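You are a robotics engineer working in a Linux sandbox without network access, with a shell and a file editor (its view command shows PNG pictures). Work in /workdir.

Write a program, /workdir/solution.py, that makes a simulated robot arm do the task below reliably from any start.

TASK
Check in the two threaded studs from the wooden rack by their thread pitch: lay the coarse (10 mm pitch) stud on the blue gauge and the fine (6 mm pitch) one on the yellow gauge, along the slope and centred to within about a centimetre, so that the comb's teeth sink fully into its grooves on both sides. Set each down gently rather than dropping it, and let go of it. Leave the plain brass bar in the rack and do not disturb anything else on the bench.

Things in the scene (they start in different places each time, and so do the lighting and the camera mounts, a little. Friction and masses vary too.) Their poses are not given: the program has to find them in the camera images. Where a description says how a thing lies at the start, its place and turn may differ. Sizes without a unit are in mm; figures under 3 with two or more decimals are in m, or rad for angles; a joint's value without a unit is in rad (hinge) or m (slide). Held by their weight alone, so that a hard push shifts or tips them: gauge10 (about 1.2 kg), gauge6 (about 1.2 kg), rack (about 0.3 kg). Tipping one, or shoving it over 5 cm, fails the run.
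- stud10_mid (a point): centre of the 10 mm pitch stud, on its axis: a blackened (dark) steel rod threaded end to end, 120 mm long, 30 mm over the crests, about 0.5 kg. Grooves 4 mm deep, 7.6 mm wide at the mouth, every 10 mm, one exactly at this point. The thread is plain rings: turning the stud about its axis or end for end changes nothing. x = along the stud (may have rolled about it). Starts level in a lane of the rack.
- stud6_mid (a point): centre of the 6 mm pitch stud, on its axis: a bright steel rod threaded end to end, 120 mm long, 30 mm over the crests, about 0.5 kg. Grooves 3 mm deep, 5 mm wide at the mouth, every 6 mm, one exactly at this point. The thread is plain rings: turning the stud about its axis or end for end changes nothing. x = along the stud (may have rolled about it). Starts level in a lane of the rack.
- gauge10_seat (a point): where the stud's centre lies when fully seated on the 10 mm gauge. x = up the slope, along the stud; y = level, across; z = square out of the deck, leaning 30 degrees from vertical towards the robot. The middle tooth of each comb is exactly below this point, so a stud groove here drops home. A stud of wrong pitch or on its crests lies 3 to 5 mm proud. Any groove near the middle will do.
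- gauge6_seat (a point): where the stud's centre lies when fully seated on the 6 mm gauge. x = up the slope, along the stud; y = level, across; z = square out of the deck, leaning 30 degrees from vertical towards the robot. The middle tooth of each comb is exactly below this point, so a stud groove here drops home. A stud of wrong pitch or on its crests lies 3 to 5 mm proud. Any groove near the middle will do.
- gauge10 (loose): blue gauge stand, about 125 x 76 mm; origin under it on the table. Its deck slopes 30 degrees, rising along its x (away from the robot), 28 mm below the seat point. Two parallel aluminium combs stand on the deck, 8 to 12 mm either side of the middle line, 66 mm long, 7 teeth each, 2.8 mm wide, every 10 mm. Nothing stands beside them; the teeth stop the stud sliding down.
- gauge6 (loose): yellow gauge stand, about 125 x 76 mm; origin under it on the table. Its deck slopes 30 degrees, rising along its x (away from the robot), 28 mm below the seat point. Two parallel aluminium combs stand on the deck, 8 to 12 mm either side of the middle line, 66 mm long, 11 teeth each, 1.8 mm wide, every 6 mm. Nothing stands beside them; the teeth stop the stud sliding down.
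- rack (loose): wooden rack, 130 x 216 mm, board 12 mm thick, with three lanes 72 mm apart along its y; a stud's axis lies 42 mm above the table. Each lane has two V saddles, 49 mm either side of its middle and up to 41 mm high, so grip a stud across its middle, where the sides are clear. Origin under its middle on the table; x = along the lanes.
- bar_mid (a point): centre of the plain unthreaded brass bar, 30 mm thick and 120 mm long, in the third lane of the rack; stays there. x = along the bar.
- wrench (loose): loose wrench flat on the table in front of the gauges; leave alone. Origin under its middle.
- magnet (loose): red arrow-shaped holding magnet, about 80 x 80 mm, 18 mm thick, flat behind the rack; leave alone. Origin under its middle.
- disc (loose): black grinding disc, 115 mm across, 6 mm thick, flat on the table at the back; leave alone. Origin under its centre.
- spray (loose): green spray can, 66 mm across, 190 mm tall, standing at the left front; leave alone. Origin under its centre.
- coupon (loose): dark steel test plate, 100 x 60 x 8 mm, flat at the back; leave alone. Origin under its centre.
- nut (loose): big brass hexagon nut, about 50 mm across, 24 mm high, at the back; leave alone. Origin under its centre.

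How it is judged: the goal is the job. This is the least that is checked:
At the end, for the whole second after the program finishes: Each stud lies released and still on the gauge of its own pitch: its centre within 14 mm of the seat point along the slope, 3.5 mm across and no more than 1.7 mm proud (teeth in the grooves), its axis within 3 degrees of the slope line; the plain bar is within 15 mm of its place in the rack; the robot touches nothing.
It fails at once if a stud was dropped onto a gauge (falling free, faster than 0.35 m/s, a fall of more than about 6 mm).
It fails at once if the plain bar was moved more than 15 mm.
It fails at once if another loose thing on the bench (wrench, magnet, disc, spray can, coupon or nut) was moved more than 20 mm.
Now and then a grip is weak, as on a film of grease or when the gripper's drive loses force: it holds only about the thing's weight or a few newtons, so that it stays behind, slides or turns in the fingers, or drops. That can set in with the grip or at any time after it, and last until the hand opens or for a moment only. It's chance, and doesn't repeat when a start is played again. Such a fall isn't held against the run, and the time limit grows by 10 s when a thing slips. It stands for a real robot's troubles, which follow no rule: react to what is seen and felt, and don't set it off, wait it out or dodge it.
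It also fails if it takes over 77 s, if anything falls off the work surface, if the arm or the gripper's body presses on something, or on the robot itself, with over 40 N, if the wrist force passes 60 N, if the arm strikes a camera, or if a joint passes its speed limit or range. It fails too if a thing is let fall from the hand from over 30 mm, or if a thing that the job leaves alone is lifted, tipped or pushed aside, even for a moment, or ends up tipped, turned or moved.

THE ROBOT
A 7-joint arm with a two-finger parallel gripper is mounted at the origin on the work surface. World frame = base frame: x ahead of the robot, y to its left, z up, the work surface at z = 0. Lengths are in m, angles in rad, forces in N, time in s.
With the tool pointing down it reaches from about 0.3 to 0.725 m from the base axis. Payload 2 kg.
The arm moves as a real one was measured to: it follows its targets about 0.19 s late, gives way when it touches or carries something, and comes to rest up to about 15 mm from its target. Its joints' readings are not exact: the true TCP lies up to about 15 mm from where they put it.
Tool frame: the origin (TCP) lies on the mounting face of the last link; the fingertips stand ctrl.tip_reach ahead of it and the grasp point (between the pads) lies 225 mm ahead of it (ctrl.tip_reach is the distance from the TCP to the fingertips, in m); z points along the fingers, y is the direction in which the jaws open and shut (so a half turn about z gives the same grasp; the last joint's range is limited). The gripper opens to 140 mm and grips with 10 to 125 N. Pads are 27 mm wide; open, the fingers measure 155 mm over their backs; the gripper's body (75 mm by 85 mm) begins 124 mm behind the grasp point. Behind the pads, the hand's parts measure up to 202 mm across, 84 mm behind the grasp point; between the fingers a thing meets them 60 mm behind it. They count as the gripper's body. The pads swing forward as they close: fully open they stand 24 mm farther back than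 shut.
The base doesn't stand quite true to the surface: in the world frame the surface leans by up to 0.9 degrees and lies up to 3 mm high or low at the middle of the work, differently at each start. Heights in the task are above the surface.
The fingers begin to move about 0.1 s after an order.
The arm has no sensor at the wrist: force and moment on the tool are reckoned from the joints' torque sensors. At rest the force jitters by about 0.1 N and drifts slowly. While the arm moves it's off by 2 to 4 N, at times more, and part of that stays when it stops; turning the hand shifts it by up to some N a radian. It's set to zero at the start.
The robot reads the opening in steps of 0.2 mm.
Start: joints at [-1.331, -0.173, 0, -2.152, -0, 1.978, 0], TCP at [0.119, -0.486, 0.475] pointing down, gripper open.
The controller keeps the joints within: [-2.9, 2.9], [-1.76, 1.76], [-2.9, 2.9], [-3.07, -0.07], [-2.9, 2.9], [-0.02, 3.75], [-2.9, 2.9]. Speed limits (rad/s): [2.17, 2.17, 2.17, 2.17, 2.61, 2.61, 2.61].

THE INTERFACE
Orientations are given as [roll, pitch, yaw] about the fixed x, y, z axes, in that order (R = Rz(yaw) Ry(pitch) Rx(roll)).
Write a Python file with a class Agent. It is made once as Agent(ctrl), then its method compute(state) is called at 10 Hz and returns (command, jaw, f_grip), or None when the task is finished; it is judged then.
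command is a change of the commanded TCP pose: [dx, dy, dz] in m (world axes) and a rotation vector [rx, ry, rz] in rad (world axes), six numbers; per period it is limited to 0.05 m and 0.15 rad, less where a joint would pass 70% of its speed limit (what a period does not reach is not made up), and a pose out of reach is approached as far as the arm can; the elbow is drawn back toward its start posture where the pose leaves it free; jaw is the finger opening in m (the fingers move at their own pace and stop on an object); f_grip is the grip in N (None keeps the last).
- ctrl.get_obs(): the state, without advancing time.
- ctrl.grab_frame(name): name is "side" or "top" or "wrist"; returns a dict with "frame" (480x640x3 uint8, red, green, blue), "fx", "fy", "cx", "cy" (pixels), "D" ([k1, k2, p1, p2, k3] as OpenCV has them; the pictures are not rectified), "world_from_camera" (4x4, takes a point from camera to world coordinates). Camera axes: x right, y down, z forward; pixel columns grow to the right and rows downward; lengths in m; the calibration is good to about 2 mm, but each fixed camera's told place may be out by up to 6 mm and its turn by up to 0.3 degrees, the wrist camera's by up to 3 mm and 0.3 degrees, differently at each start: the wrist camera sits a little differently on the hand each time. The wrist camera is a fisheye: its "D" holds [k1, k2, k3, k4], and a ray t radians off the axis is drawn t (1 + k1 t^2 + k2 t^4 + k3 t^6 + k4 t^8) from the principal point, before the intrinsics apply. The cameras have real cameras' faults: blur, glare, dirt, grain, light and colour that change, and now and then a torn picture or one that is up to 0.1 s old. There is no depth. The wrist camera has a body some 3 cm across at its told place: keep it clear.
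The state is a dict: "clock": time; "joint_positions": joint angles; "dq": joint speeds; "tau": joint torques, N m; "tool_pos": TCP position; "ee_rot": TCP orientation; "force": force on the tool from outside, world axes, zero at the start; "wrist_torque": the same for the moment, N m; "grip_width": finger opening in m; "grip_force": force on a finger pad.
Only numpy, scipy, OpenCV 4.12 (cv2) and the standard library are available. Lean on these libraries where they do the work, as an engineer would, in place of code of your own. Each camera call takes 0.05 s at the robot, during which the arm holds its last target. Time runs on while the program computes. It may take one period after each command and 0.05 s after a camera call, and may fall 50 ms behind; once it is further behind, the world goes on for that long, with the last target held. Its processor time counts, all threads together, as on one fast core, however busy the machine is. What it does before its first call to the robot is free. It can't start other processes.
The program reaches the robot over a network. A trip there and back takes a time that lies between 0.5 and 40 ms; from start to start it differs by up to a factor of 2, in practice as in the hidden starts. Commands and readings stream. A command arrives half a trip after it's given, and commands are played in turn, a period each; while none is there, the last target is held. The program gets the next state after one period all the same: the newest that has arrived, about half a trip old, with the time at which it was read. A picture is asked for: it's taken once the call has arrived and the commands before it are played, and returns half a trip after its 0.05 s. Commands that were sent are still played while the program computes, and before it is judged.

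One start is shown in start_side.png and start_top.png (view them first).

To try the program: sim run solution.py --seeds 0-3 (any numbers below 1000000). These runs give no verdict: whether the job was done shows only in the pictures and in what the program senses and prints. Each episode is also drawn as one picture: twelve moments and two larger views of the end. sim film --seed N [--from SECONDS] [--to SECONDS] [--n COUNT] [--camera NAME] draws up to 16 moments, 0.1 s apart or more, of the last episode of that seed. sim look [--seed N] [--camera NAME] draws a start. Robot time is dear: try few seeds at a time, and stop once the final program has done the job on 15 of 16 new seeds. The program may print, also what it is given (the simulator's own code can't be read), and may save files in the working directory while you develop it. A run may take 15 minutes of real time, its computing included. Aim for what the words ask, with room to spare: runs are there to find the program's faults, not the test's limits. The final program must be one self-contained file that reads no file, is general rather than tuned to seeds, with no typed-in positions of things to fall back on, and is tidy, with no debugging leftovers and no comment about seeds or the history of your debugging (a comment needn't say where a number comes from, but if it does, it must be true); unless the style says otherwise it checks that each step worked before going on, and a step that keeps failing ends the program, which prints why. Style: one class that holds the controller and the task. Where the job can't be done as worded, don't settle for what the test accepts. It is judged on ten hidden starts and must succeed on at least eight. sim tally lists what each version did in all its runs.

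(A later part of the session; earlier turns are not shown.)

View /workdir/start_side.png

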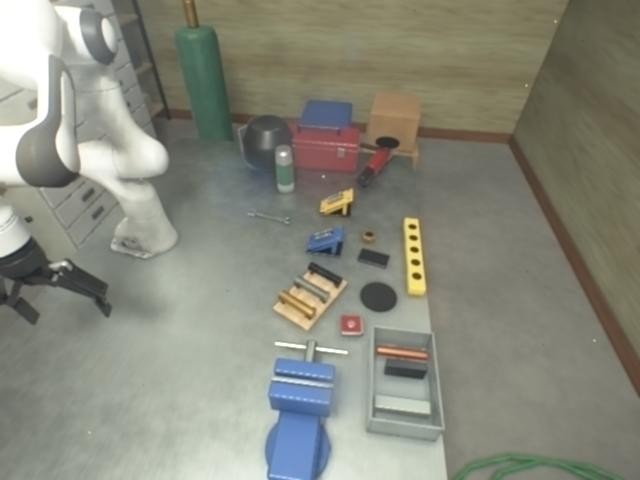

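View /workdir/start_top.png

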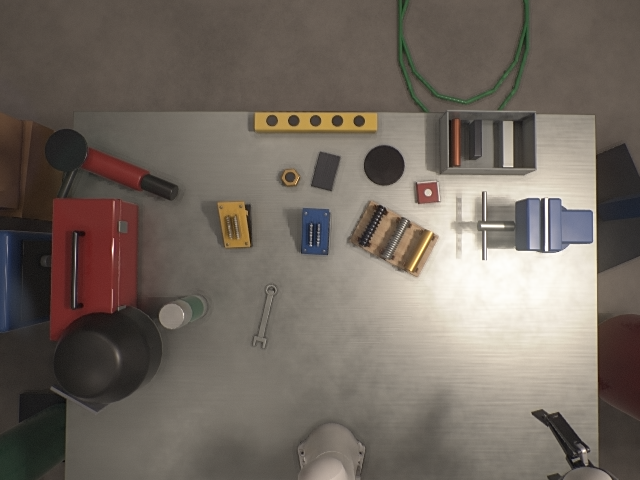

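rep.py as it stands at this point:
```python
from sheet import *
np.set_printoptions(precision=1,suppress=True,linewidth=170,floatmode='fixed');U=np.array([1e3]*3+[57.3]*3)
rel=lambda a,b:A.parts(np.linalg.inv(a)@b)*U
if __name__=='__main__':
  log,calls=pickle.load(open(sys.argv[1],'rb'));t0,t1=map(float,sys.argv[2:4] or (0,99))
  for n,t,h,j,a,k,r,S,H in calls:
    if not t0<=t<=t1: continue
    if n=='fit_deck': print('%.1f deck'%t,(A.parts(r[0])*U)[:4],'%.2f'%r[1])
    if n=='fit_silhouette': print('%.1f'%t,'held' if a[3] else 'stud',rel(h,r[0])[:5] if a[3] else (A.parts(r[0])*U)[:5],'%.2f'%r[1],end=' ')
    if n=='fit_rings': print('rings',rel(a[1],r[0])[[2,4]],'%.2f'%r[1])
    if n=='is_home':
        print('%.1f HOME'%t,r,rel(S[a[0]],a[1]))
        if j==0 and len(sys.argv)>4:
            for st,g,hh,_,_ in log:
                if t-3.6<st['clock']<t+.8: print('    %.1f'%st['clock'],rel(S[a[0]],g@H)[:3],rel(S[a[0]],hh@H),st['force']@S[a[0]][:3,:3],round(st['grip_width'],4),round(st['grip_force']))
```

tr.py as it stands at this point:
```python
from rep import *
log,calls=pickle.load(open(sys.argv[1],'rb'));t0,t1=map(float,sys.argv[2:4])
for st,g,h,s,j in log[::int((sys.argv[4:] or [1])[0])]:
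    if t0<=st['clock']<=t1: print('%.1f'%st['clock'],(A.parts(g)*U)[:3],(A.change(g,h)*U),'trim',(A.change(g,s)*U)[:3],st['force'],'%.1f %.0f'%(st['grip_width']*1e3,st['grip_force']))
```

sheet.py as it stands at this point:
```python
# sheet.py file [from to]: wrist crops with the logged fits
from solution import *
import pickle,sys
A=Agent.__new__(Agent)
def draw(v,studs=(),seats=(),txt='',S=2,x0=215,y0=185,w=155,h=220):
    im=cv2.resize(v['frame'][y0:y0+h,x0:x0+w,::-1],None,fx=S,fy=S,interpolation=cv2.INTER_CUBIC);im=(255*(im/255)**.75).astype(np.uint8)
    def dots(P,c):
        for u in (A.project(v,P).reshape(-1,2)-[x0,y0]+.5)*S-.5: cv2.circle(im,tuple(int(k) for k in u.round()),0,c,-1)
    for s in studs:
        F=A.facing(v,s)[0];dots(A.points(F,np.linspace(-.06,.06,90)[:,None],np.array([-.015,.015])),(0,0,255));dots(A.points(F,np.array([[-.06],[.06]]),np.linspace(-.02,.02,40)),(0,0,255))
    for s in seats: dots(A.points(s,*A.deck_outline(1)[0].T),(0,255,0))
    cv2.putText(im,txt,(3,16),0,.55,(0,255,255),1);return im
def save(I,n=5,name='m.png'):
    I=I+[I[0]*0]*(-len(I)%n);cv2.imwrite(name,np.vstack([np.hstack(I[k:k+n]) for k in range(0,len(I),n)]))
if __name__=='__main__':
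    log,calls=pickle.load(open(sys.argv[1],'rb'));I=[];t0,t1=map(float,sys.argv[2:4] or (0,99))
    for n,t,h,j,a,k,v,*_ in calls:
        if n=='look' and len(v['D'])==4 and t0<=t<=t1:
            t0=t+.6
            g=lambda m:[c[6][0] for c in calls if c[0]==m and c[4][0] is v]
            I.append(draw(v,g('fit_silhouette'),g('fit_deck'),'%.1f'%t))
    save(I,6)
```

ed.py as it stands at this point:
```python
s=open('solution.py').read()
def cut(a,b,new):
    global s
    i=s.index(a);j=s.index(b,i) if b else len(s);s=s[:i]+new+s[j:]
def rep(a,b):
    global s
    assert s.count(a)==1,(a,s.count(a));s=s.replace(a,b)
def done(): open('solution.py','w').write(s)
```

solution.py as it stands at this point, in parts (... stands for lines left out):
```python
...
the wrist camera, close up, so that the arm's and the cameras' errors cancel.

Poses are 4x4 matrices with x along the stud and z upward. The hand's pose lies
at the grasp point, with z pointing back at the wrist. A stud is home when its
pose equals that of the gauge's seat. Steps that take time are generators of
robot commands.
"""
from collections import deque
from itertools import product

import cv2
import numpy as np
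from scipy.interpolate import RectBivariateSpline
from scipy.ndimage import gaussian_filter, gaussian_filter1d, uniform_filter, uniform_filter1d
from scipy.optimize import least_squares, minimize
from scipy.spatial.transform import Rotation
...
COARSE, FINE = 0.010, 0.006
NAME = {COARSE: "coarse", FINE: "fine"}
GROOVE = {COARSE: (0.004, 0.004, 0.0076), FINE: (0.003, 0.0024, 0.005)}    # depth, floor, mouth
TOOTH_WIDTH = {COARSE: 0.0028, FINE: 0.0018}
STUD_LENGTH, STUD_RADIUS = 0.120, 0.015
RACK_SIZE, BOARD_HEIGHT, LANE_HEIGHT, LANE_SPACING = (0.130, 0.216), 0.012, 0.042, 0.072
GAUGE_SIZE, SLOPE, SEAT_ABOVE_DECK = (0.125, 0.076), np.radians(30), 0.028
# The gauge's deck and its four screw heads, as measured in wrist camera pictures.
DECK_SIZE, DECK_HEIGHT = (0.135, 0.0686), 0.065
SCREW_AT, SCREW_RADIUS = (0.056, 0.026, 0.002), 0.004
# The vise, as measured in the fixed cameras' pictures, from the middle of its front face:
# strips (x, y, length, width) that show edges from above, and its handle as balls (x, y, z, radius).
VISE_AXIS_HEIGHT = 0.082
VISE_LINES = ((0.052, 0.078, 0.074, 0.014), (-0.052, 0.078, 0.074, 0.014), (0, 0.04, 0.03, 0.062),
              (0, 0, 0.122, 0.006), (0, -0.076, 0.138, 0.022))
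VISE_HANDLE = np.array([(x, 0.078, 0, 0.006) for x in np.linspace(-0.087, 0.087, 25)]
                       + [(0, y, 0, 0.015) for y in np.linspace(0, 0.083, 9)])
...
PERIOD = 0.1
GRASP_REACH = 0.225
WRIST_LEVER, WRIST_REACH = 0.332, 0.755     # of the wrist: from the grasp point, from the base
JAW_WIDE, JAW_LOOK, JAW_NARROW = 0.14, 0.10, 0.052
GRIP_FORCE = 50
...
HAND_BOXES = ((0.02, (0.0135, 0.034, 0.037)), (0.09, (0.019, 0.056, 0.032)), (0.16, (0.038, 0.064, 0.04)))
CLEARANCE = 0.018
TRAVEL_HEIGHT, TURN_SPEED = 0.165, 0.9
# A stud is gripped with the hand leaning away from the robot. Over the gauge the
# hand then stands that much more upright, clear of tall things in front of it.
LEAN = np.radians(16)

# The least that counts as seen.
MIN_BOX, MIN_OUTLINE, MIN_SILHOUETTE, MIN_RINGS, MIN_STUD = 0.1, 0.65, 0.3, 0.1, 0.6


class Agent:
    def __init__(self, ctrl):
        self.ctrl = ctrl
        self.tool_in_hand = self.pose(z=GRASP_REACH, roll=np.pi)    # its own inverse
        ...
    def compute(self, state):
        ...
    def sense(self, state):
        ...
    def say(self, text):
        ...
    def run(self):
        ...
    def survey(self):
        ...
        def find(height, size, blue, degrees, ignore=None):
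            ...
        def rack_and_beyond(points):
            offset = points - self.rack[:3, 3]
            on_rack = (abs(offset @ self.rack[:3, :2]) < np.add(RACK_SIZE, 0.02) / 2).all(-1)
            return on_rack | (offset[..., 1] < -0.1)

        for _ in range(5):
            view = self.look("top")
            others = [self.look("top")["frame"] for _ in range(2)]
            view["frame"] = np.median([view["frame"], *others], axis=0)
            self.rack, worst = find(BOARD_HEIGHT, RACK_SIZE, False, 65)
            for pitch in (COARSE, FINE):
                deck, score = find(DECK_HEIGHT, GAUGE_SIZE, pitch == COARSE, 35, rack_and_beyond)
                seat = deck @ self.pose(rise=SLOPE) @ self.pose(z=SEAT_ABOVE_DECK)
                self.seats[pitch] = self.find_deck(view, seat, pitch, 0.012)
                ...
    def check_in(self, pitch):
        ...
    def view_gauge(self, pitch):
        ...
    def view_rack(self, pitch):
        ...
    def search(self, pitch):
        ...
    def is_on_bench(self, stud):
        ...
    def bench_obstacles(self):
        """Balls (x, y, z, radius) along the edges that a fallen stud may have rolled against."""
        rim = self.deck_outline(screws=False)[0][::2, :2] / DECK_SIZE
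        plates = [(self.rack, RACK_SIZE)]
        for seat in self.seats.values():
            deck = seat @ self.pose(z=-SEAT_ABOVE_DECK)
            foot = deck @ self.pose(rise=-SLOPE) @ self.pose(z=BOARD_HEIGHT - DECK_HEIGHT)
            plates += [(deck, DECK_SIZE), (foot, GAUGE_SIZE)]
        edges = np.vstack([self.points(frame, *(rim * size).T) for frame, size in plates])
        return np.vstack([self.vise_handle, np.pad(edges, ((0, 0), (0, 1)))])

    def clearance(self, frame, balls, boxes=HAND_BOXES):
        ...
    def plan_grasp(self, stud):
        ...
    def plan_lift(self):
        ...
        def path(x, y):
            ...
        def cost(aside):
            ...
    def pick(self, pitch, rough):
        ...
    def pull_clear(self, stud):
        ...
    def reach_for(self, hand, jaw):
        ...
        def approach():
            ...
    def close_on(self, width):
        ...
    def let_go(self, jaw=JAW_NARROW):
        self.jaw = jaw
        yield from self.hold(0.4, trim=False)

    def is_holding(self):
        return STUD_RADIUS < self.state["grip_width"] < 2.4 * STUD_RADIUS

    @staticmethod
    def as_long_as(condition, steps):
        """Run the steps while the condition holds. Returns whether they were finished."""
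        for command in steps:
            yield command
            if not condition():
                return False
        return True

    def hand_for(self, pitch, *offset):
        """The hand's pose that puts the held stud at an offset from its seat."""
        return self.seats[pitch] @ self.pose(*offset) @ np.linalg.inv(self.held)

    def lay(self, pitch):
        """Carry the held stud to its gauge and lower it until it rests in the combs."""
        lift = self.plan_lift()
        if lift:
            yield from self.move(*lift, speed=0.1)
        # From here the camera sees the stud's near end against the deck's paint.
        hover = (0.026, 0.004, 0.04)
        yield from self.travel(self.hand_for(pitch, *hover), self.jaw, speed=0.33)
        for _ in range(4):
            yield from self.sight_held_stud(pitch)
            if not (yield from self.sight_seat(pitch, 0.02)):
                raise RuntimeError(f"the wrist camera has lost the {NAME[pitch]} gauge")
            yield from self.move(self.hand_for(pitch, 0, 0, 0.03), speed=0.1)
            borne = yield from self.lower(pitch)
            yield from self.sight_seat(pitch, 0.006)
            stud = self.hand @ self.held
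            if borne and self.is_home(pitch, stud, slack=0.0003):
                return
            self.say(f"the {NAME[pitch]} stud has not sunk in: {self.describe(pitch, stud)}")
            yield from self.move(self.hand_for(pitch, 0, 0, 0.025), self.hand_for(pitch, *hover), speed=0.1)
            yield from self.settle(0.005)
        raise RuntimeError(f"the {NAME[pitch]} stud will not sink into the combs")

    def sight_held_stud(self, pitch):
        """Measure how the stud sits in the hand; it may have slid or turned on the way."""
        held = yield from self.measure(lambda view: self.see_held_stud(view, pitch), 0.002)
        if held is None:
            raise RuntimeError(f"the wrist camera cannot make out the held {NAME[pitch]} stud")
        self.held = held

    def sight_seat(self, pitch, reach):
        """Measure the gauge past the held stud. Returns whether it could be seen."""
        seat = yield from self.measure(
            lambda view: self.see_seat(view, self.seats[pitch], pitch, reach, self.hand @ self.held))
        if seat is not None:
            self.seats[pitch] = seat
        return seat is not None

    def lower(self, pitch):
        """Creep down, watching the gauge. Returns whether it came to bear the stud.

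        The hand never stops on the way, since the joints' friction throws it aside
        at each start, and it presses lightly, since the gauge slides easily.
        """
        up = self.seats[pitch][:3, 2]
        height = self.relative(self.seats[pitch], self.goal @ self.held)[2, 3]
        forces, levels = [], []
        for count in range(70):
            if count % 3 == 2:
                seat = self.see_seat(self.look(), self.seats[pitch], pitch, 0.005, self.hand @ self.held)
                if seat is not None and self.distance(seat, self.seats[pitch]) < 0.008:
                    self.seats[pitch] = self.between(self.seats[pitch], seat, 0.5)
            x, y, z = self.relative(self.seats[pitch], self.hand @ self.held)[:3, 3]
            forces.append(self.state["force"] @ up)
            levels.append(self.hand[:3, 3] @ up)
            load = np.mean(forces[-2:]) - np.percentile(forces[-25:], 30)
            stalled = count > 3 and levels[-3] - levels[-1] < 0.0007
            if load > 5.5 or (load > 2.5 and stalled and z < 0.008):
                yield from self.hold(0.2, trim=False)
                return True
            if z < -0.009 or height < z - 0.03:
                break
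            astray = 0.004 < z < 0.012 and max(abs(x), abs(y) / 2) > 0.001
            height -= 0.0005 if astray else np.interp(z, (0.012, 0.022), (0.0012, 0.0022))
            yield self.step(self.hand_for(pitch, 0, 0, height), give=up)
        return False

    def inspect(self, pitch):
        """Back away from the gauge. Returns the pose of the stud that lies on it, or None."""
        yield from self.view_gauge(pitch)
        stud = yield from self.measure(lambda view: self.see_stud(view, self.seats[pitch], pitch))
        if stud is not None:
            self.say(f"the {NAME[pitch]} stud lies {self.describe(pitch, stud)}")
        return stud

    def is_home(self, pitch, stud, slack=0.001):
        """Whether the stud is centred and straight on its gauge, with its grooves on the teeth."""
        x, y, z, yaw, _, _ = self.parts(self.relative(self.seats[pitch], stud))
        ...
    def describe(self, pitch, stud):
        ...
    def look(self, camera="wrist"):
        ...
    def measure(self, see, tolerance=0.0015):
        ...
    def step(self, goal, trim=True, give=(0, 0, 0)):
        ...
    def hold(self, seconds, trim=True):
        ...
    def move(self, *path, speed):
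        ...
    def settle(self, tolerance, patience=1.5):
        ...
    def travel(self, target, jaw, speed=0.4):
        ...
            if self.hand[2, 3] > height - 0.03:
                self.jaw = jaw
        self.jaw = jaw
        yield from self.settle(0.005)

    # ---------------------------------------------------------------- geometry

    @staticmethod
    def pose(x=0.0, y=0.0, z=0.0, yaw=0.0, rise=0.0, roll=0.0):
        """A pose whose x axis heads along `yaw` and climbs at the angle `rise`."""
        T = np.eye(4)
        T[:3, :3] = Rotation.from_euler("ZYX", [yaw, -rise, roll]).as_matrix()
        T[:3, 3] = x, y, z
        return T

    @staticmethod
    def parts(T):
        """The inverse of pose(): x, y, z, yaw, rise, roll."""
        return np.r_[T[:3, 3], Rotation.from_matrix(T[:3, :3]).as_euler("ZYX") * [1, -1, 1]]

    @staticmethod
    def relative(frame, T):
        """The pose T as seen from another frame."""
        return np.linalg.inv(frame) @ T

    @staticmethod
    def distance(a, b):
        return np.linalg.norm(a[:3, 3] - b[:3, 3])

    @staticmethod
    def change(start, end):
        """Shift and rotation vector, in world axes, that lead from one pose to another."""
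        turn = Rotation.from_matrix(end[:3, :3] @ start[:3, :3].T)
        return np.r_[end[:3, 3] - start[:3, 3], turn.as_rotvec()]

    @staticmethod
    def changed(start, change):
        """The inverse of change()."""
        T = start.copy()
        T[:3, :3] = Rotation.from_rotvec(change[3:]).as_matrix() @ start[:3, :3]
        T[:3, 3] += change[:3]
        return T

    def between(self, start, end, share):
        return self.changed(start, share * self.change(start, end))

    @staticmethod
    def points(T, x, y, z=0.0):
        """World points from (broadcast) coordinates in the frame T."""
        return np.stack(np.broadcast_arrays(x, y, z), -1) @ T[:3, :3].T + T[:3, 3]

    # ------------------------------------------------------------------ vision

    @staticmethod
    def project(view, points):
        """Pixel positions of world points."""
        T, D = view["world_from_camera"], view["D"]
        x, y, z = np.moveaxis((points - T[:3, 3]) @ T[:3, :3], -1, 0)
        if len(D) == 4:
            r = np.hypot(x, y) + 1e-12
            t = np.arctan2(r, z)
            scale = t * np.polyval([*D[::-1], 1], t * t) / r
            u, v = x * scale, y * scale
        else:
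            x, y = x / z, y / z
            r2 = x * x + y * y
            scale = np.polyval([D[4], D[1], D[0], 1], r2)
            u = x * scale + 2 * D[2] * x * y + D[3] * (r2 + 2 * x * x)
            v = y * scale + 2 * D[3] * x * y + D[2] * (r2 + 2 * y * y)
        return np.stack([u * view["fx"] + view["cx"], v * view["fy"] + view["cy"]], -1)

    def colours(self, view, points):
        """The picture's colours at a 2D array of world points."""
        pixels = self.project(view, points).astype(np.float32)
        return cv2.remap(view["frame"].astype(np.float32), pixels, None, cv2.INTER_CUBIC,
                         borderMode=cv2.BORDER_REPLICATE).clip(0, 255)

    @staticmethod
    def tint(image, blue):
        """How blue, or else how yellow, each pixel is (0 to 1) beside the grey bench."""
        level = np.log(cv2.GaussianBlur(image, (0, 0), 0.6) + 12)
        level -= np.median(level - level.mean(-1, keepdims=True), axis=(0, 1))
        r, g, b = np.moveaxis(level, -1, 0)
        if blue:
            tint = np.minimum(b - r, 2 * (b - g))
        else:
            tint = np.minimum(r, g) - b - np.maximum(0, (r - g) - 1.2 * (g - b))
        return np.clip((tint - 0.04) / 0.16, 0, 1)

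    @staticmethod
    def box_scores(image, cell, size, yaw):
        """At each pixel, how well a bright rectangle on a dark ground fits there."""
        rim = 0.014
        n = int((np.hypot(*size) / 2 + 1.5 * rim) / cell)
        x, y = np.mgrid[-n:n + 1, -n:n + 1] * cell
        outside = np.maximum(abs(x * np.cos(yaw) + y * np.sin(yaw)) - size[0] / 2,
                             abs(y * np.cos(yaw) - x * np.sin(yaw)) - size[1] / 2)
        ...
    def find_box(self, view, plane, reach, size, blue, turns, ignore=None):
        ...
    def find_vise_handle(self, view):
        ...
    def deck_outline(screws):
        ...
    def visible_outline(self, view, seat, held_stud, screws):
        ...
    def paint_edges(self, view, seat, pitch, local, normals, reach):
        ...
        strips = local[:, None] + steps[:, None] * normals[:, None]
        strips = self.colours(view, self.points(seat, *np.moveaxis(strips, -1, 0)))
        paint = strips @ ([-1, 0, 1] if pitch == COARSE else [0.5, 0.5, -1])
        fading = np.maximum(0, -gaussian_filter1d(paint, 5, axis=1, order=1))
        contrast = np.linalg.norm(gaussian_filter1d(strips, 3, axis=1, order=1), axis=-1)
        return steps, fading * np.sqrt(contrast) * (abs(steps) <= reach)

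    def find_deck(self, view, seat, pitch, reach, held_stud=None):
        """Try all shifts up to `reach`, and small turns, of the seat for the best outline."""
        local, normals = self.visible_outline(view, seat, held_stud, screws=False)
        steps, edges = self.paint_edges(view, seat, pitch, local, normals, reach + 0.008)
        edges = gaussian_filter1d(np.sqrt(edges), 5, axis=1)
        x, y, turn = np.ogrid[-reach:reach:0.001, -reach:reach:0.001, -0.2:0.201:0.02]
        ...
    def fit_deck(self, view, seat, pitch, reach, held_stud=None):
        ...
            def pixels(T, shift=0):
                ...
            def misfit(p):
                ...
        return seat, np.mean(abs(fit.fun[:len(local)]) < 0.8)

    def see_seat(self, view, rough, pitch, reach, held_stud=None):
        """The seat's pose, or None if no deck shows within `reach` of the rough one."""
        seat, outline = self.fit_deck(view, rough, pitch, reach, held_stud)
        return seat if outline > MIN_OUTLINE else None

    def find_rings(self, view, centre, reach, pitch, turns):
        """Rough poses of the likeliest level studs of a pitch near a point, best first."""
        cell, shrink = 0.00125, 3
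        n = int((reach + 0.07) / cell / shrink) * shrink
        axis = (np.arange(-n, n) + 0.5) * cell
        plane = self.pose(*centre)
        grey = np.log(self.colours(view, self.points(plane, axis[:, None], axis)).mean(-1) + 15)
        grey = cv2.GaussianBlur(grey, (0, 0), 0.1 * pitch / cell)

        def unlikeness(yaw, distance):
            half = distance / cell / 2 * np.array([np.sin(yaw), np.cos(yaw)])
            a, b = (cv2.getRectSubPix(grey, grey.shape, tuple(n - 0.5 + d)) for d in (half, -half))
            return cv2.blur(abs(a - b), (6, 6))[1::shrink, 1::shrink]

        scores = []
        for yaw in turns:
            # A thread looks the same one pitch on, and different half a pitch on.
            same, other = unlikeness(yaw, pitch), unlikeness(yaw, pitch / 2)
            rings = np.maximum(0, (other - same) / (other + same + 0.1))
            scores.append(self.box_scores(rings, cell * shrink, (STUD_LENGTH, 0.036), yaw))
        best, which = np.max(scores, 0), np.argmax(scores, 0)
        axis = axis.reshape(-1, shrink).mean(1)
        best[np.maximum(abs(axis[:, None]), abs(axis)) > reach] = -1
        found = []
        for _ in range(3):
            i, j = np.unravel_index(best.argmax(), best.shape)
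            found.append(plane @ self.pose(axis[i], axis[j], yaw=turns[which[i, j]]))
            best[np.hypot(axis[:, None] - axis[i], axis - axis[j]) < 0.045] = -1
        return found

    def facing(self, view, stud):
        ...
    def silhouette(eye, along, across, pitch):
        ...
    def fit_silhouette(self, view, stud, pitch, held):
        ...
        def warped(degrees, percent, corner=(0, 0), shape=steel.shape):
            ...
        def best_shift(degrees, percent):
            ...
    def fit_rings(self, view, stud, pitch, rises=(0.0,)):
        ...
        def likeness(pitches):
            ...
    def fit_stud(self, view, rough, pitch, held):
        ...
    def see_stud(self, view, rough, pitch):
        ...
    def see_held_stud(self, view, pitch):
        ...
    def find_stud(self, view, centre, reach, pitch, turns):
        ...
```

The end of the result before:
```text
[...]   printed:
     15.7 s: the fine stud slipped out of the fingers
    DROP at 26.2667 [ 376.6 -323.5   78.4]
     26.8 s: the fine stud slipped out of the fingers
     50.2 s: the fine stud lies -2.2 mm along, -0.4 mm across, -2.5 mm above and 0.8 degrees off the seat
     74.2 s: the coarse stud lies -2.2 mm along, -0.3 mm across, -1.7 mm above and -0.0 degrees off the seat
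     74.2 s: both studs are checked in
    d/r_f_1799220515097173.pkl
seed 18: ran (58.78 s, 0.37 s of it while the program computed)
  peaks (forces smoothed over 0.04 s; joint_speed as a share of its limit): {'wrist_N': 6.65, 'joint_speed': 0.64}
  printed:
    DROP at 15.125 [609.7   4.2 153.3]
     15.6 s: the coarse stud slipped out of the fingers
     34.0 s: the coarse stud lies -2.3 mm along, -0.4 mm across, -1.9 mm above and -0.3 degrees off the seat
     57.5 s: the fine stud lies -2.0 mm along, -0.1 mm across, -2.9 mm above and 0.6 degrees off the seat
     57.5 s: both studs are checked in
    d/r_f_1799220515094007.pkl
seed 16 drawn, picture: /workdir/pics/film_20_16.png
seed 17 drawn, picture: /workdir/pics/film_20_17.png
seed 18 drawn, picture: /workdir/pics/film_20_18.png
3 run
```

```bash
cd /workdir; ls d/r_f*; f=$(ls d/r_f* | head -1); python3 rep.py $f 15 42; python3 tr.py $f 20 38 4; sim film --seed 13 --from 19 --to 38 --n 12 --camera wrist;  python3 rep.py d/r_f_1799220515097173.pkl 15 42
```

View /workdir/pics/part_13_0.png

```text
d/r_f_1799220289785900.pkl
d/r_f_1799220515094007.pkl
d/r_f_1799220515094235.pkl
d/r_f_1799220515097173.pkl
17.0 stud [541.5 -91.6  24.7 -30.7  -0.0] 0.27 rings [23.1 -3.0] 0.67
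rings [15.2 -0.0] 0.67
19.6 stud [538.8 -89.3  30.9 -27.9  -0.0] 0.38 rings [ 0.0 -0.0] 0.68
rings [ 0.0 -0.0] 0.68
19.9 stud [538.8 -89.4  31.8 -28.0  -0.0] 0.40 rings [-1.3 -0.0] 0.65
rings [-1.3 -0.0] 0.65
34.6 stud [548.7 -78.9  34.0 -30.4  -0.0] 0.28 rings [ 1.3 -0.0] 0.63
rings [ 1.3 -0.0] 0.63
36.9 stud [549.0 -78.9  31.2 -26.7  -0.0] 0.29 rings [-1.3 -0.0] 0.68
rings [-1.3 -0.0] 0.68
37.1 stud [547.1 -81.9  33.9 -31.4  -0.0] 0.27 rings [-3.1  3.0] 0.62
rings [-1.2 -0.0] 0.61
37.3 stud [547.3 -81.5  31.2 -31.1  -0.0] 0.28 rings [-0.6  3.0] 0.61
rings [ 1.3 -0.0] 0.61
20.4 [559.1 -98.8 117.3] [-18.8  14.8  14.3  -0.2  -0.8  -2.0] trim [16.1  4.5 -0.1] [ 2.5 -2.1  1.4] 54.7 0
20.8 [ 574.6 -108.4  107.1] [-5.6  9.7  5.1  0.1 -0.9 -2.4] trim [16.1  4.5 -0.1] [ 3.1 -3.5  0.9] 51.9 0
21.2 [ 574.6 -108.4  107.1] [ 6.2  5.2 -3.6  0.5 -0.6 -2.0] trim [13.5  2.4  1.7] [ 1.8 -2.6  0.9] 51.9 0
21.6 [ 574.3 -108.2  105.7] [ 4.4  2.8  0.3  0.4 -0.3 -0.8] trim [ 8.7 -1.6  2.9] [ 3.8 -1.8  0.9] 51.9 0
22.0 [ 568.1 -104.9   81.3] [ 7.3 -3.3 23.5  0.1  0.1  0.0] trim [ 6.7 -2.2  3.4] [ 4.4 -2.1  2.1] 51.9 0
22.4 [ 562.7 -102.1   59.8] [-0.1 -2.0 19.8  0.2  1.2  0.2] trim [ 9.2 -2.7  2.7] [ 5.8 -3.2 27.7] 51.9 16
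22.8 [ 578.2 -110.3  121.1] [-14.3   6.0 -39.6   0.1   0.8   0.2] trim [ 9.2 -2.7  2.7] [ 3.8 -2.3  0.5] 51.9 0
23.2 [ 585.3 -114.0  150.3] [ -0.7   1.1 -18.2  -0.1  -0.4  -0.4] trim [ 9.2 -2.7  2.7] [ 2.5 -3.0  1.5] 51.9 0
23.6 [ 579.2 -110.0  149.7] [ 10.2  -5.0   0.6  -0.6   1.3 -10.0] trim [ 9.2 -2.7  2.7] [ 3.2 -3.3  1.0] 97.2 0
24.0 [ 567.9 -102.6  148.6] [ 15.3  -6.1  -0.3  -0.6   4.1 -17.3] trim [ 9.2 -2.7  2.7] [ 3.4 -3.7 -0.4] 139.9 0
24.4 [555.3 -94.3 147.4] [ 18.8  -4.4   1.2  -0.1   4.4 -19.1] trim [ 9.2 -2.7  2.7] [ 6.3 -4.0  0.6] 139.9 0
24.8 [545.1 -87.6 146.4] [ 15.0  -2.5   1.4   0.5   3.7 -15.0] trim [ 9.2 -2.7  2.7] [ 5.4 -2.8 -0.8] 139.9 0
25.2 [541.0 -84.9 146.0] [ 5.6 -2.7  0.9  0.3  2.1 -4.8] trim [ 9.2 -2.7  2.7] [ 7.1 -3.6  1.2] 139.9 0
25.6 [541.0 -84.9 146.0] [ 0.3 -0.0  1.0  0.6  1.2  0.3] trim [ 9.1 -2.7  2.5] [ 7.9 -3.2  0.8] 139.9 0
26.0 [541.0 -84.9 112.6] [ 0.4 -0.4 30.2  0.6  0.7  0.4] trim [ 9.1 -2.7  2.5] [ 7.1 -1.5  2.2] 139.9 0
26.4 [541.0 -84.9 101.0] [-4.7 -0.3  9.9  0.7  0.6  0.3] trim [ 9.1 -2.7  2.5] [ 6.2 -3.0 -0.1] 139.9 0
26.8 [541.0 -84.9  95.7] [-3.8 -0.3  8.4  0.7  0.5  0.3] trim [11.9 -2.5  1.8] [ 5.4 -2.2  1.9] 139.9 0
27.2 [541.0 -84.9  65.2] [-0.2  1.3 31.0  0.5 -0.2  0.6] trim [13.0 -3.0  1.8] [ 7.2 -2.9  2.8] 139.9 0
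27.6 [541.0 -84.9  33.2] [-0.1  2.2 27.9  0.7 -0.1  0.4] trim [13.2 -4.7  1.8] [ 6.4 -2.8  1.7] 139.9 0
28.0 [541.0 -84.9  26.0] [ 0.4  1.3  7.1  0.4  0.1 -0.1] trim [13.1 -6.1  1.8] [ 7.1 -2.2  1.4] 139.9 0
28.4 [541.0 -84.9  26.0] [ 0.8  0.6  3.9  0.1  0.1 -0.1] trim [12.8 -6.4  0.1] [ 5.9 -2.6  2.2] 139.9 0
28.8 [541.0 -84.9  26.0] [ 0.9  0.1  3.2  0.0 -0.0 -0.1] trim [12.4 -6.5 -1.6] [ 6.4 -2.9  2.5] 139.9 0
29.2 [541.0 -84.9  26.0] [ 0.2  0.5  2.2 -0.0 -0.1 -0.0] trim [12.4 -6.5 -1.6] [ 6.1 -3.2  2.7] 118.2 47
29.6 [544.6 -78.3  26.0] [-3.2 -6.1  2.3 -0.1 -0.1  0.0] trim [12.3 -6.5 -3.1] [ 4.6 -2.8  4.2] 117.8 57
30.0 [553.9 -60.7  26.0] [-11.5 -20.0   2.3  -0.3  -0.1  -0.1] trim [12.5 -6.6 -5.1] [ 5.4 -6.1  3.5] 117.8 57
30.4 [557.4 -54.0  26.0] [ -9.9 -19.1   2.3  -0.7  -0.2   0.0] trim [13.0 -6.9 -6.7] [ 2.5 -8.7  5.6] 117.8 57
30.8 [557.4 -54.0  26.0] [ -7.7 -17.1   2.3  -0.7  -0.3   0.0] trim [13.0 -6.9 -6.7] [ 1.7 -8.9  6.1] 117.8 57
31.2 [557.4 -54.0  29.9] [ -6.4 -11.2  -6.4  -0.6   0.0  -0.2] trim [13.0 -6.9 -6.7] [ 3.7 -6.1  3.8] 139.9 2
31.6 [557.4 -54.0  96.0] [ -3.8 -11.1 -68.3  -0.6  -0.0  -0.2] trim [13.0 -6.9 -6.7] [ 4.7 -4.4 -2.7] 139.9 1
32.0 [556.3 -56.0 161.4] [ 10.9  -6.1 -57.6  -1.0  -0.9   9.9] trim [13.0 -6.9 -6.7] [ 8.3 -2.9  0.2] 139.9 0
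32.4 [553.9 -60.2 165.0] [10.0 -4.5 -7.5 -1.4 -1.3 18.2] trim [13.0 -6.9 -6.7] [ 5.7 -1.8  0.7] 139.9 0
32.8 [551.7 -64.0 165.0] [10.8 -5.5 -7.5 -1.4 -1.2 16.2] trim [13.0 -6.9 -6.7] [ 4.5 -3.4 -0.5] 139.9 0
33.2 [551.0 -65.2 165.0] [10.5 -7.8 -7.6 -1.3 -1.2  4.4] trim [13.0 -6.9 -6.7] [ 4.5 -1.4 -0.3] 139.9 0
33.6 [551.0 -65.2 165.0] [10.3 -8.2 -7.7 -1.3 -1.2  0.6] trim [10.8 -5.1 -5.0] [ 3.0 -2.4  0.0] 139.9 0
34.0 [551.0 -65.2 165.0] [ 5.4 -7.6 -8.3 -1.2 -0.4  0.3] trim [3.6 1.9 2.1] [ 3.8 -2.1  0.5] 139.9 0
34.4 [551.0 -65.2 165.0] [-0.2 -2.6 -1.0 -0.4  0.0 -0.1] trim [2.3 6.0 5.7] [ 2.9 -2.0  0.0] 139.9 0
35.0 [545.0 -65.0 157.6] [ 4.2  0.0  8.5 -0.8 -3.2  6.1] trim [2.5 6.4 5.6] [ 2.7 -2.7 -0.3] 139.9 0
35.4 [529.3 -64.3 138.1] [-0.3  5.5 21.3 -1.9 -6.8 13.1] trim [2.5 6.4 5.6] [ 4.4 -2.9  1.6] 100.0 0
35.8 [523.3 -64.0 130.7] [-8.2  3.3  6.9 -0.8 -1.9  4.2] trim [2.5 6.4 5.6] [ 3.7 -2.3  1.5] 100.0 0
36.2 [523.3 -64.0 130.7] [-8.2  2.0  2.0 -0.5 -0.0  0.5] trim [4.3 5.9 5.2] [ 4.1 -2.6  0.6] 100.0 0
36.6 [523.3 -64.0 130.7] [-5.6  1.0  3.1 -0.4 -0.1  0.1] trim [10.5  4.5  2.6] [ 3.1 -2.4 -0.3] 100.0 0
37.1 [523.3 -64.0 130.7] [ 0.3 -0.8 -0.8 -0.1  0.1 -0.2] trim [12.0  4.5  1.7] [ 1.7 -2.4  1.0] 100.0 0
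37.6 [542.2 -76.5 123.6] [-17.5  11.7   6.6  -0.0   0.1   0.0] trim [12.0  4.5  1.7] [ 1.1 -1.9  0.7] 79.8 0
picture: /workdir/pics/part_1_13.png
18.4 stud [ 374.6 -317.8   23.2  -44.6   -0.0] 0.21 rings [22.0 -0.0] 0.63
rings [22.0 -0.0] 0.63
18.4 stud [ 415.4 -357.2   17.9  -42.8   -0.0] 0.16 rings [27.3  6.0] 0.12
rings [29.4 -0.0] 0.11
18.4 stud [ 362.3 -303.3   -0.7  -51.6   -0.0] 0.14 rings [47.3  3.0] 0.44
rings [44.2 -0.0] 0.44
19.8 stud [ 372.6 -319.7   37.5  -49.5   -0.0] 0.21 rings [12.0 -0.0] 0.59
rings [12.0 -0.0] 0.59
21.8 stud [ 370.7 -321.2   52.2  -51.6   -0.0] 0.28 rings [-4.8 -0.0] 0.56
rings [-4.8 -0.0] 0.56
21.9 stud [ 367.7 -323.8   44.8  -49.2   -0.0] 0.22 rings [ 1.2 -0.0] 0.45
rings [ 1.2 -0.0] 0.45
22.1 stud [ 370.9 -321.5   50.1  -51.5   -0.0] 0.24 rings [-3.7 -0.0] 0.52
rings [-3.7 -0.0] 0.52
29.1 stud [ 377.7 -326.8   29.3  -47.9   -0.0] 0.28 rings [20.4 -0.0] 0.58
rings [20.4 -0.0] 0.58
29.1 stud [ 401.0 -356.9   14.5  -52.3   -0.0] 0.14 rings [32.9  3.0] 0.51
rings [38.3 -0.0] 0.50
29.1 stud [ 363.6 -311.3   36.1  -52.6   -0.0] 0.17 rings [20.8 -3.0] 0.36
rings [16.0 -0.0] 0.36
30.5 stud [ 378.5 -325.6   30.1  -47.3   -0.0] 0.25 rings [21.3 -3.0] 0.60
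rings [16.3 -0.0] 0.60
32.9 stud [ 372.9 -325.7   34.1  -49.3   -0.0] 0.26 rings [11.5 -0.0] 0.55
rings [11.5 -0.0] 0.55
33.1 stud [ 373.1 -325.2   34.1  -49.4   -0.0] 0.24 rings [10.2 -0.0] 0.51
rings [10.2 -0.0] 0.51
41.5 held [-2.4 -0.7 -1.7 -0.0 16.0] 0.72 rings [-0.0 -0.0] 0.43
rings [-0.0 -0.0] 0.43
41.7 held [-2.4 -0.6 -1.9  0.0 16.0] 0.72 rings [ 0.9 -0.0] 0.44
rings [ 0.9 -0.0] 0.44
41.9 deck [580.7 295.1  92.5  10.1] 1.00
```

```text
The path /workdir/pics/part_13_0.png does not exist. Please provide a valid path.
```

View /workdir/pics/part_1_13.png

```bash
cd /workdir; python3 rep.py d/r_f_1799220515097173.pkl 5 15; python3 sheet.py d/r_f_1799220515097173.pkl 5 34; mv m.png m2.png; python3 sheet.py d/r_f_1799220289785900.pkl 15 50;  python3 -c "
import cv2,numpy as np
cv2.imwrite('m.png',np.vstack([cv2.imread('m2.png'),cv2.imread('m.png')]))"
```

View /workdir/m.png

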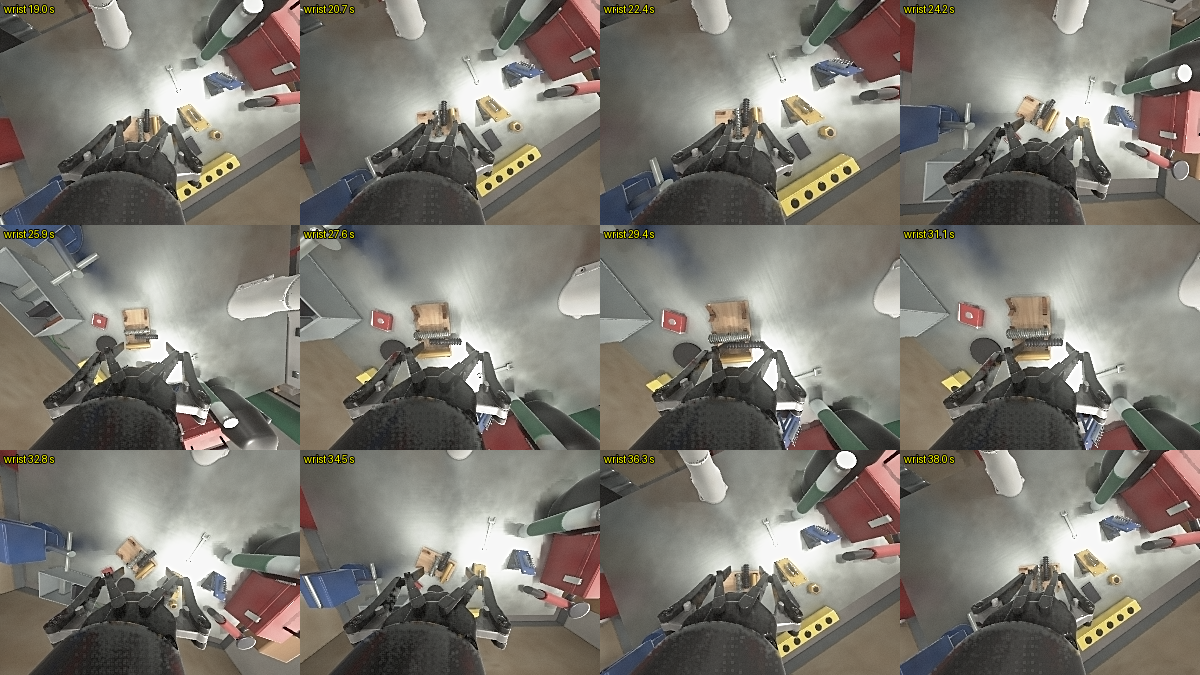

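```text
8.5 stud [ 370.0 -319.3   56.2  -45.8   -0.0] 0.27 rings [-6.8 -3.0] 0.52
rings [-9.7 -0.0] 0.52
8.7 stud [ 367.8 -324.9   29.8  -43.7   -0.0] 0.25 rings [17.1 -0.0] 0.50
rings [17.1 -0.0] 0.50
10.2 stud [ 370.3 -321.5   48.0  -48.1   -0.0] 0.20 rings [-3.0  3.0] 0.53
rings [-2.5 -0.0] 0.53
10.4 stud [ 368.3 -328.0   56.3  -48.6   -0.0] 0.20 rings [-12.0  -0.0] 0.41
rings [-12.0  -0.0] 0.41
10.6 stud [ 369.5 -322.2   25.0  -37.9   -0.0] 0.17 rings [21.2 -0.0] 0.52
rings [21.2 -0.0] 0.52
10.8 stud [ 377.6 -316.0   54.5  -50.7   -0.0] 0.24 rings [-6.5  3.0] 0.42
rings [-6.0 -0.0] 0.42
11.0 stud [ 371.4 -320.6   47.8  -49.2   -0.0] 0.22 rings [ 0.0 -0.0] 0.52
rings [ 0.0 -0.0] 0.52
```

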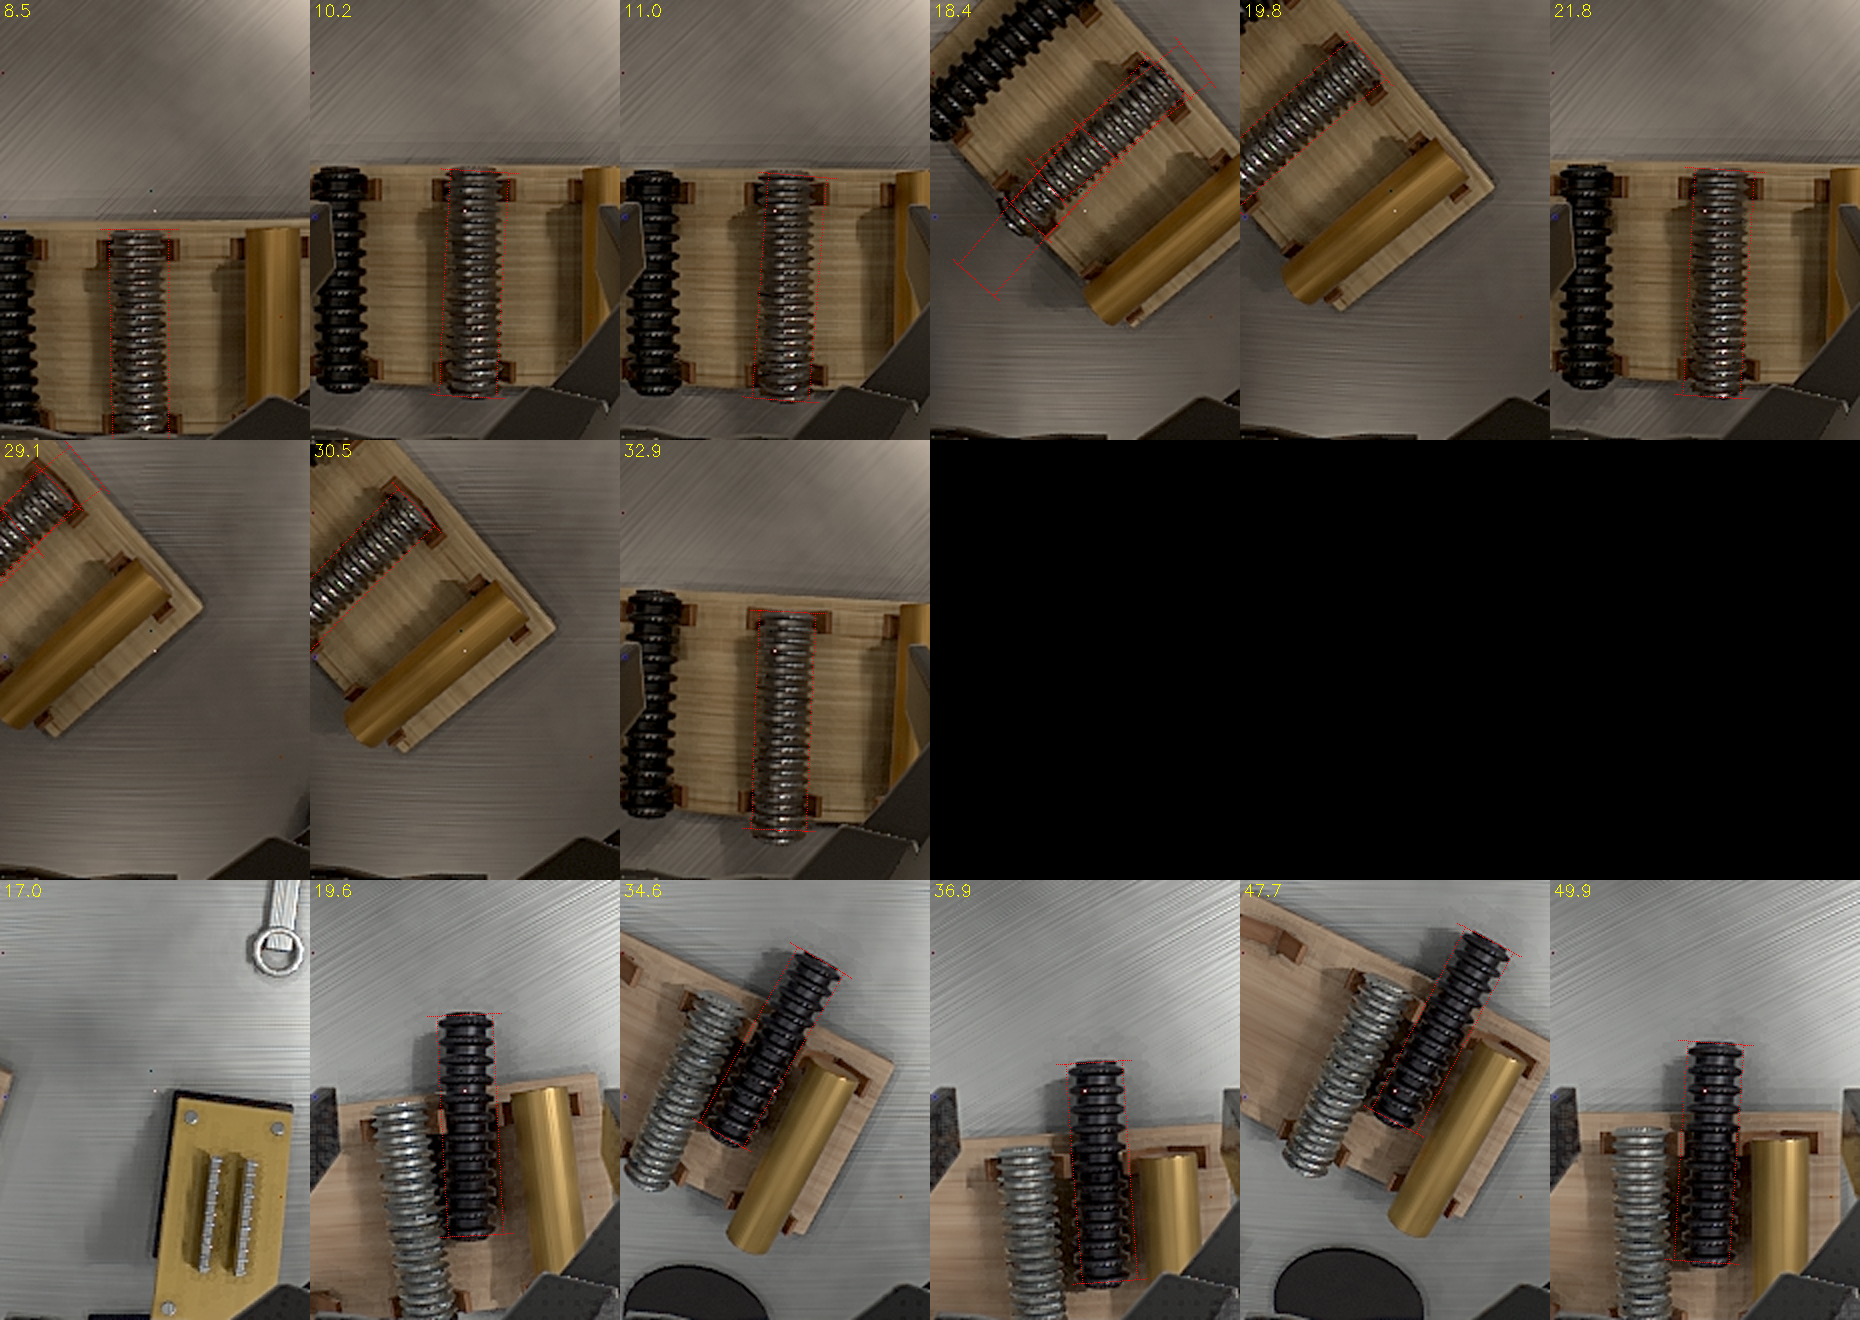

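```bash
cd /workdir; python3 - <<'E'
from ed import *
import ed
rep("from collections import deque","from collections import deque")
rep("# The vise, as measured",'''# Coloured plates, found by their outlines: size, depth below their frame, slope, colour weights.
RACK = "rack"
PLATES = {COARSE: (DECK_SIZE, SEAT_ABOVE_DECK, SLOPE, (-1, 0, 1)),
          FINE: (DECK_SIZE, SEAT_ABOVE_DECK, SLOPE, (0.5, 0.5, -1)),
          RACK: (RACK_SIZE, 0, 0, (0.5, 0.5, -1))}
# The vise, as measured''')
cut("    @staticmethod\n    def deck_outline(","    def find_rings(",'''    @staticmethod
    def outline(plate, screws=False):
        """Points where a plate's colour ends, in its frame, and the directions off the colour."""
        (length, width), depth, _, _ = PLATES[plate]
        outline = []
        for side in (-1, 1):
            outline += [(x * length, side * width / 2, 0, 0, side, 0)
                        for x in np.linspace(-0.47, 0.47, round(length / 0.0038))]
            outline += [(side * length / 2, y * width, 0, side, 0, 0)
                        for y in np.linspace(-0.44, 0.44, round(width / 0.0038))]
        if screws and plate != RACK:
            for end, side, angle in product((-1, 1), (-1, 1), np.arange(16) * np.pi / 8):
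                inward = np.array([np.cos(angle), np.sin(angle), 0])
                rim = np.multiply(SCREW_AT, (end, side, 1)) - SCREW_RADIUS * inward
                outline.append((*rim, *inward))
        outline = np.array(outline)
        return outline[:, :3] - [0, 0, depth], outline[:, 3:]

    def visible_outline(self, view, frame, plate, held_stud, screws):
        """A plate's outline without what a held stud and the fingers hide."""
        local, normals = self.outline(plate, screws)
        if held_stud is None:
            return local, normals
        eye = self.relative(held_stud, view["world_from_camera"])[:3, 3]
        rays = self.points(self.relative(held_stud, frame), *local.T) - eye
        x, y, _ = (eye - rays * eye[2] / rays[:, 2:]).T
        free = (x < -0.064) | ((abs(y) > 0.017) & (x < -0.022)) | ((abs(y) > 0.028) & (x < 0))
        return local[free], normals[free]

    def colour_edges(self, view, frame, plate, local, normals, reach):
        """Steps along each normal of an outline, and how sharply the colour ends at each step."""
        steps = np.arange(-reach - 0.003, reach + 0.003, 0.0002)
        strips = local[:, None] + steps[:, None] * normals[:, None]
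        strips = self.colours(view, self.points(frame, *np.moveaxis(strips, -1, 0)))
        fading = np.maximum(0, -gaussian_filter1d(strips @ PLATES[plate][3], 5, axis=1, order=1))
        contrast = np.linalg.norm(gaussian_filter1d(strips, 3, axis=1, order=1), axis=-1)
        return steps, fading * np.sqrt(contrast) * (abs(steps) <= reach)

    def find_plate(self, view, frame, plate, reach, held_stud=None):
        """Try all shifts up to `reach`, and small turns, of a plate's frame for the best outline."""
        _, depth, slope, _ = PLATES[plate]
        local, normals = self.visible_outline(view, frame, plate, held_stud, screws=False)
        steps, edges = self.colour_edges(view, frame, plate, local, normals, reach + 0.008)
        edges = gaussian_filter1d(np.sqrt(edges), 5, axis=1)
        x, y, turn = np.ogrid[-reach:reach:0.001, -reach:reach:0.001, -0.2:0.201:0.02]
        score = 0
        for (px, py, _), (nx, ny, _), edge in zip(local, normals, edges):
            offset = nx * (x - turn * py) if nx else ny * (y + turn * px)
            score = score + np.interp(offset, steps, edge)
        i, j, k = np.unravel_index(score.argmax(), score.shape)
        middle = self.points(frame, x.flat[i], y.flat[j], -depth)
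        return self.pose(*middle, self.parts(frame)[3] + turn.flat[k], slope) @ self.pose(z=depth)

    def fit_plate(self, view, frame, plate, reach, held_stud):
        """Fit a plate's frame to the edges within `reach`. Also returns the share of them that fit."""
        _, depth, slope, _ = PLATES[plate]
        local, normals = self.visible_outline(view, frame, plate, held_stud, screws=True)
        steps, edges = self.colour_edges(view, frame, plate, local, normals, reach)

        def pixels(T, shift=0):
            return self.project(view, self.points(T, *(local + shift).T))

        seen = pixels(frame, steps[edges.argmax(1), None] * normals)
        along = pixels(frame, 1e-3 * np.cross(normals, [0, 0, 1])) - pixels(frame)
        across = along[:, ::-1] * [1, -1] / np.linalg.norm(along, axis=1, keepdims=True)
        # Glare and shade move the edges, so each side, and the screws' size, may give a little.
        side = np.round(np.arctan2(normals[:, 1], normals[:, 0]) / (np.pi / 2)).astype(int) % 4
        group = np.where(local[:, 2] > -depth, 4, side)

        def misfit(p):
            off_edge = ((pixels(self.pose(*p[:4], slope)) - seen) * across).sum(1)
            return np.r_[off_edge - p[4:][group], np.repeat(0.15 * p[4:], 60)]

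        fit = least_squares(misfit, np.r_[self.parts(frame)[:4], np.zeros(5)], loss="cauchy",
                            f_scale=300 * reach, x_scale=[1e-3] * 3 + [0.02] + [1] * 5, ftol=1e-3)
        return self.pose(*fit.x[:4], slope), np.mean(abs(fit.fun[:len(local)]) < 0.8)

    def see_plate(self, view, rough, plate, reach, held_stud=None):
        """A plate's exact frame, or None if it does not show within `reach` of the rough one."""
        frame = self.find_plate(view, rough, plate, reach, held_stud)
        for reach in (0.008 if plate == RACK else 0.004, 0.0025, 0.0015):
            frame, share = self.fit_plate(view, frame, plate, reach, held_stud)
        return frame if share > (MIN_BOARD if plate == RACK else MIN_DECK) else None

''')
cut("MIN_BOX, MIN_OUTLINE","\n\nclass","MIN_BOX, MIN_BOARD, MIN_DECK = 0.1, 0.5, 0.65\nMIN_SILHOUETTE, MIN_RINGS, MIN_STUD = 0.3, 0.1, 0.6\n")
ed.s=ed.s.replace("see_seat(","see_plate(").replace("find_deck(","find_plate(").replace("self.deck_outline(screws=False)[0][::2, :2] / DECK_SIZE","self.outline(RACK)[0][::3, :2] / RACK_SIZE")
done()
E
cat > t11.py <<'E'
from rep import *
import glob,time,os
if not os.path.exists('rackviews.pkl'):
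  R=[]
  for n in sorted(glob.glob('d/r_[d-z]_*')):
    log,calls=pickle.load(open(n,'rb'));L=[c for c in calls if c[0]=='look'];A.look=lambda c:dict(L[1][6]);A.seats={};list(A.survey())
    V=[c for c in L if c[3]==.14][:2]
    for c in V:
        f=A.find_plate(c[6],A.rack,RACK,.03)
        for r in(.008,.0025,.0015): f,q=A.fit_plate(c[6],f,RACK,r,None)
        print(n[-10:],rel(A.rack,f),'%.2f'%q);R.append((c[6],f,c[2]))
  pickle.dump(R,open('rackviews.pkl','wb'))
R=pickle.load(open('rackviews.pkl','rb'))
for p in(COARSE,FINE):
  E=[]
  for v,f,h in R:
    A.hand=h;c=A.find_rings(v,A.points(f,0,0,.025),.107,p,[A.parts(f)[3]+.04])[0];s,m,b,q=A.fit_stud(v,c,p,False);e=rel(f,s);e[1]=(e[1]+36)%72-36;E.append([*e[:5],rel(f,b)[2],m*100,q*100])
  E=np.array(E);print(p,'x y z yaw rise zring match rings\n mean',E.mean(0),'\n sd  ',E.std(0),'\n min ',E.min(0),'\n max ',E.max(0))
E
OMP_NUM_THREADS=1 python3 t11.py
```

```text
549530.pkl [ 16.1 -10.3   4.6   1.2  -0.0   0.0] 0.82
549530.pkl [ 16.0 -10.5   3.9   1.2  -0.0   0.0] 0.83
557368.pkl [ 19.0 -14.7   4.7   1.5  -0.0   0.0] 0.77
557368.pkl [ 19.0 -14.6   5.5   1.5  -0.0   0.0] 0.74
688820.pkl [ 15.2 -21.4   4.6   0.6  -0.0   0.0] 0.79
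688820.pkl [ 15.2 -21.5   4.4   0.6  -0.0   0.0] 0.81
797749.pkl [ 17.3 -13.1   0.4  -1.2  -0.0   0.0] 0.84
797749.pkl [ 17.5 -13.0  -0.1  -1.2  -0.0   0.0] 0.87
154642.pkl [ 14.1 -14.5   3.5   1.4  -0.0   0.0] 0.84
154642.pkl [ 14.1 -14.6   3.5   1.5  -0.0   0.0] 0.85
165349.pkl [ 13.0 -22.1   9.1  -1.1  -0.0   0.0] 0.71
165349.pkl [ 13.1 -22.1   9.0  -1.3  -0.0   0.0] 0.72
398312.pkl [ 11.1 -16.4   2.3  -0.1  -0.0   0.0] 0.85
398312.pkl [ 11.4 -16.4   3.1  -0.1  -0.0   0.0] 0.80
550035.pkl [ 13.3 -20.5  -2.1   1.3  -0.0   0.0] 0.85
550035.pkl [ 13.2 -20.0  -1.2   1.4  -0.0   0.0] 0.80
785900.pkl [ 14.1 -14.6   3.4   1.5  -0.0   0.0] 0.82
785900.pkl [ 14.0 -14.7   3.0   1.4  -0.0   0.0] 0.88
094007.pkl [  2.7 -18.2   8.3  -0.7  -0.0   0.0] 0.82
094007.pkl [  2.8 -18.3   8.7  -0.6  -0.0   0.0] 0.80
094235.pkl [ 15.2 -12.9   7.8   0.9  -0.0   0.0] 0.79
094235.pkl [ 15.2 -12.7   8.3   1.0  -0.0   0.0] 0.85
097173.pkl [ 25.5 -11.8   2.2   0.3  -0.0   0.0] 0.80
097173.pkl [ 25.5 -11.8   2.1   0.3  -0.0   0.0] 0.77
0.01 x y z yaw rise zring match rings
 mean [-0.2  1.1 30.9 -0.3  0.0 32.6 52.6 64.9] 
 sd   [0.6 1.4 2.4 0.5 0.0 1.7 6.2 8.0] 
 min  [-0.9 -1.3 26.8 -1.1 -0.0 28.9 33.5 42.4] 
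 max  [ 1.5  3.1 35.1  0.8 -0.0 35.2 61.5 78.0]
0.006 x y z yaw rise zring match rings
 mean [-1.1  1.6 31.2 -0.0  0.0 30.7 38.9 55.5] 
 sd   [1.8 1.3 6.0 0.9 0.0 2.0 7.5 5.3] 
 min  [-9.2 -0.5 17.7 -3.7 -0.0 26.5 17.8 45.0] 
 max  [ 0.6  6.0 40.9  0.9 -0.0 34.1 48.7 64.2]
```

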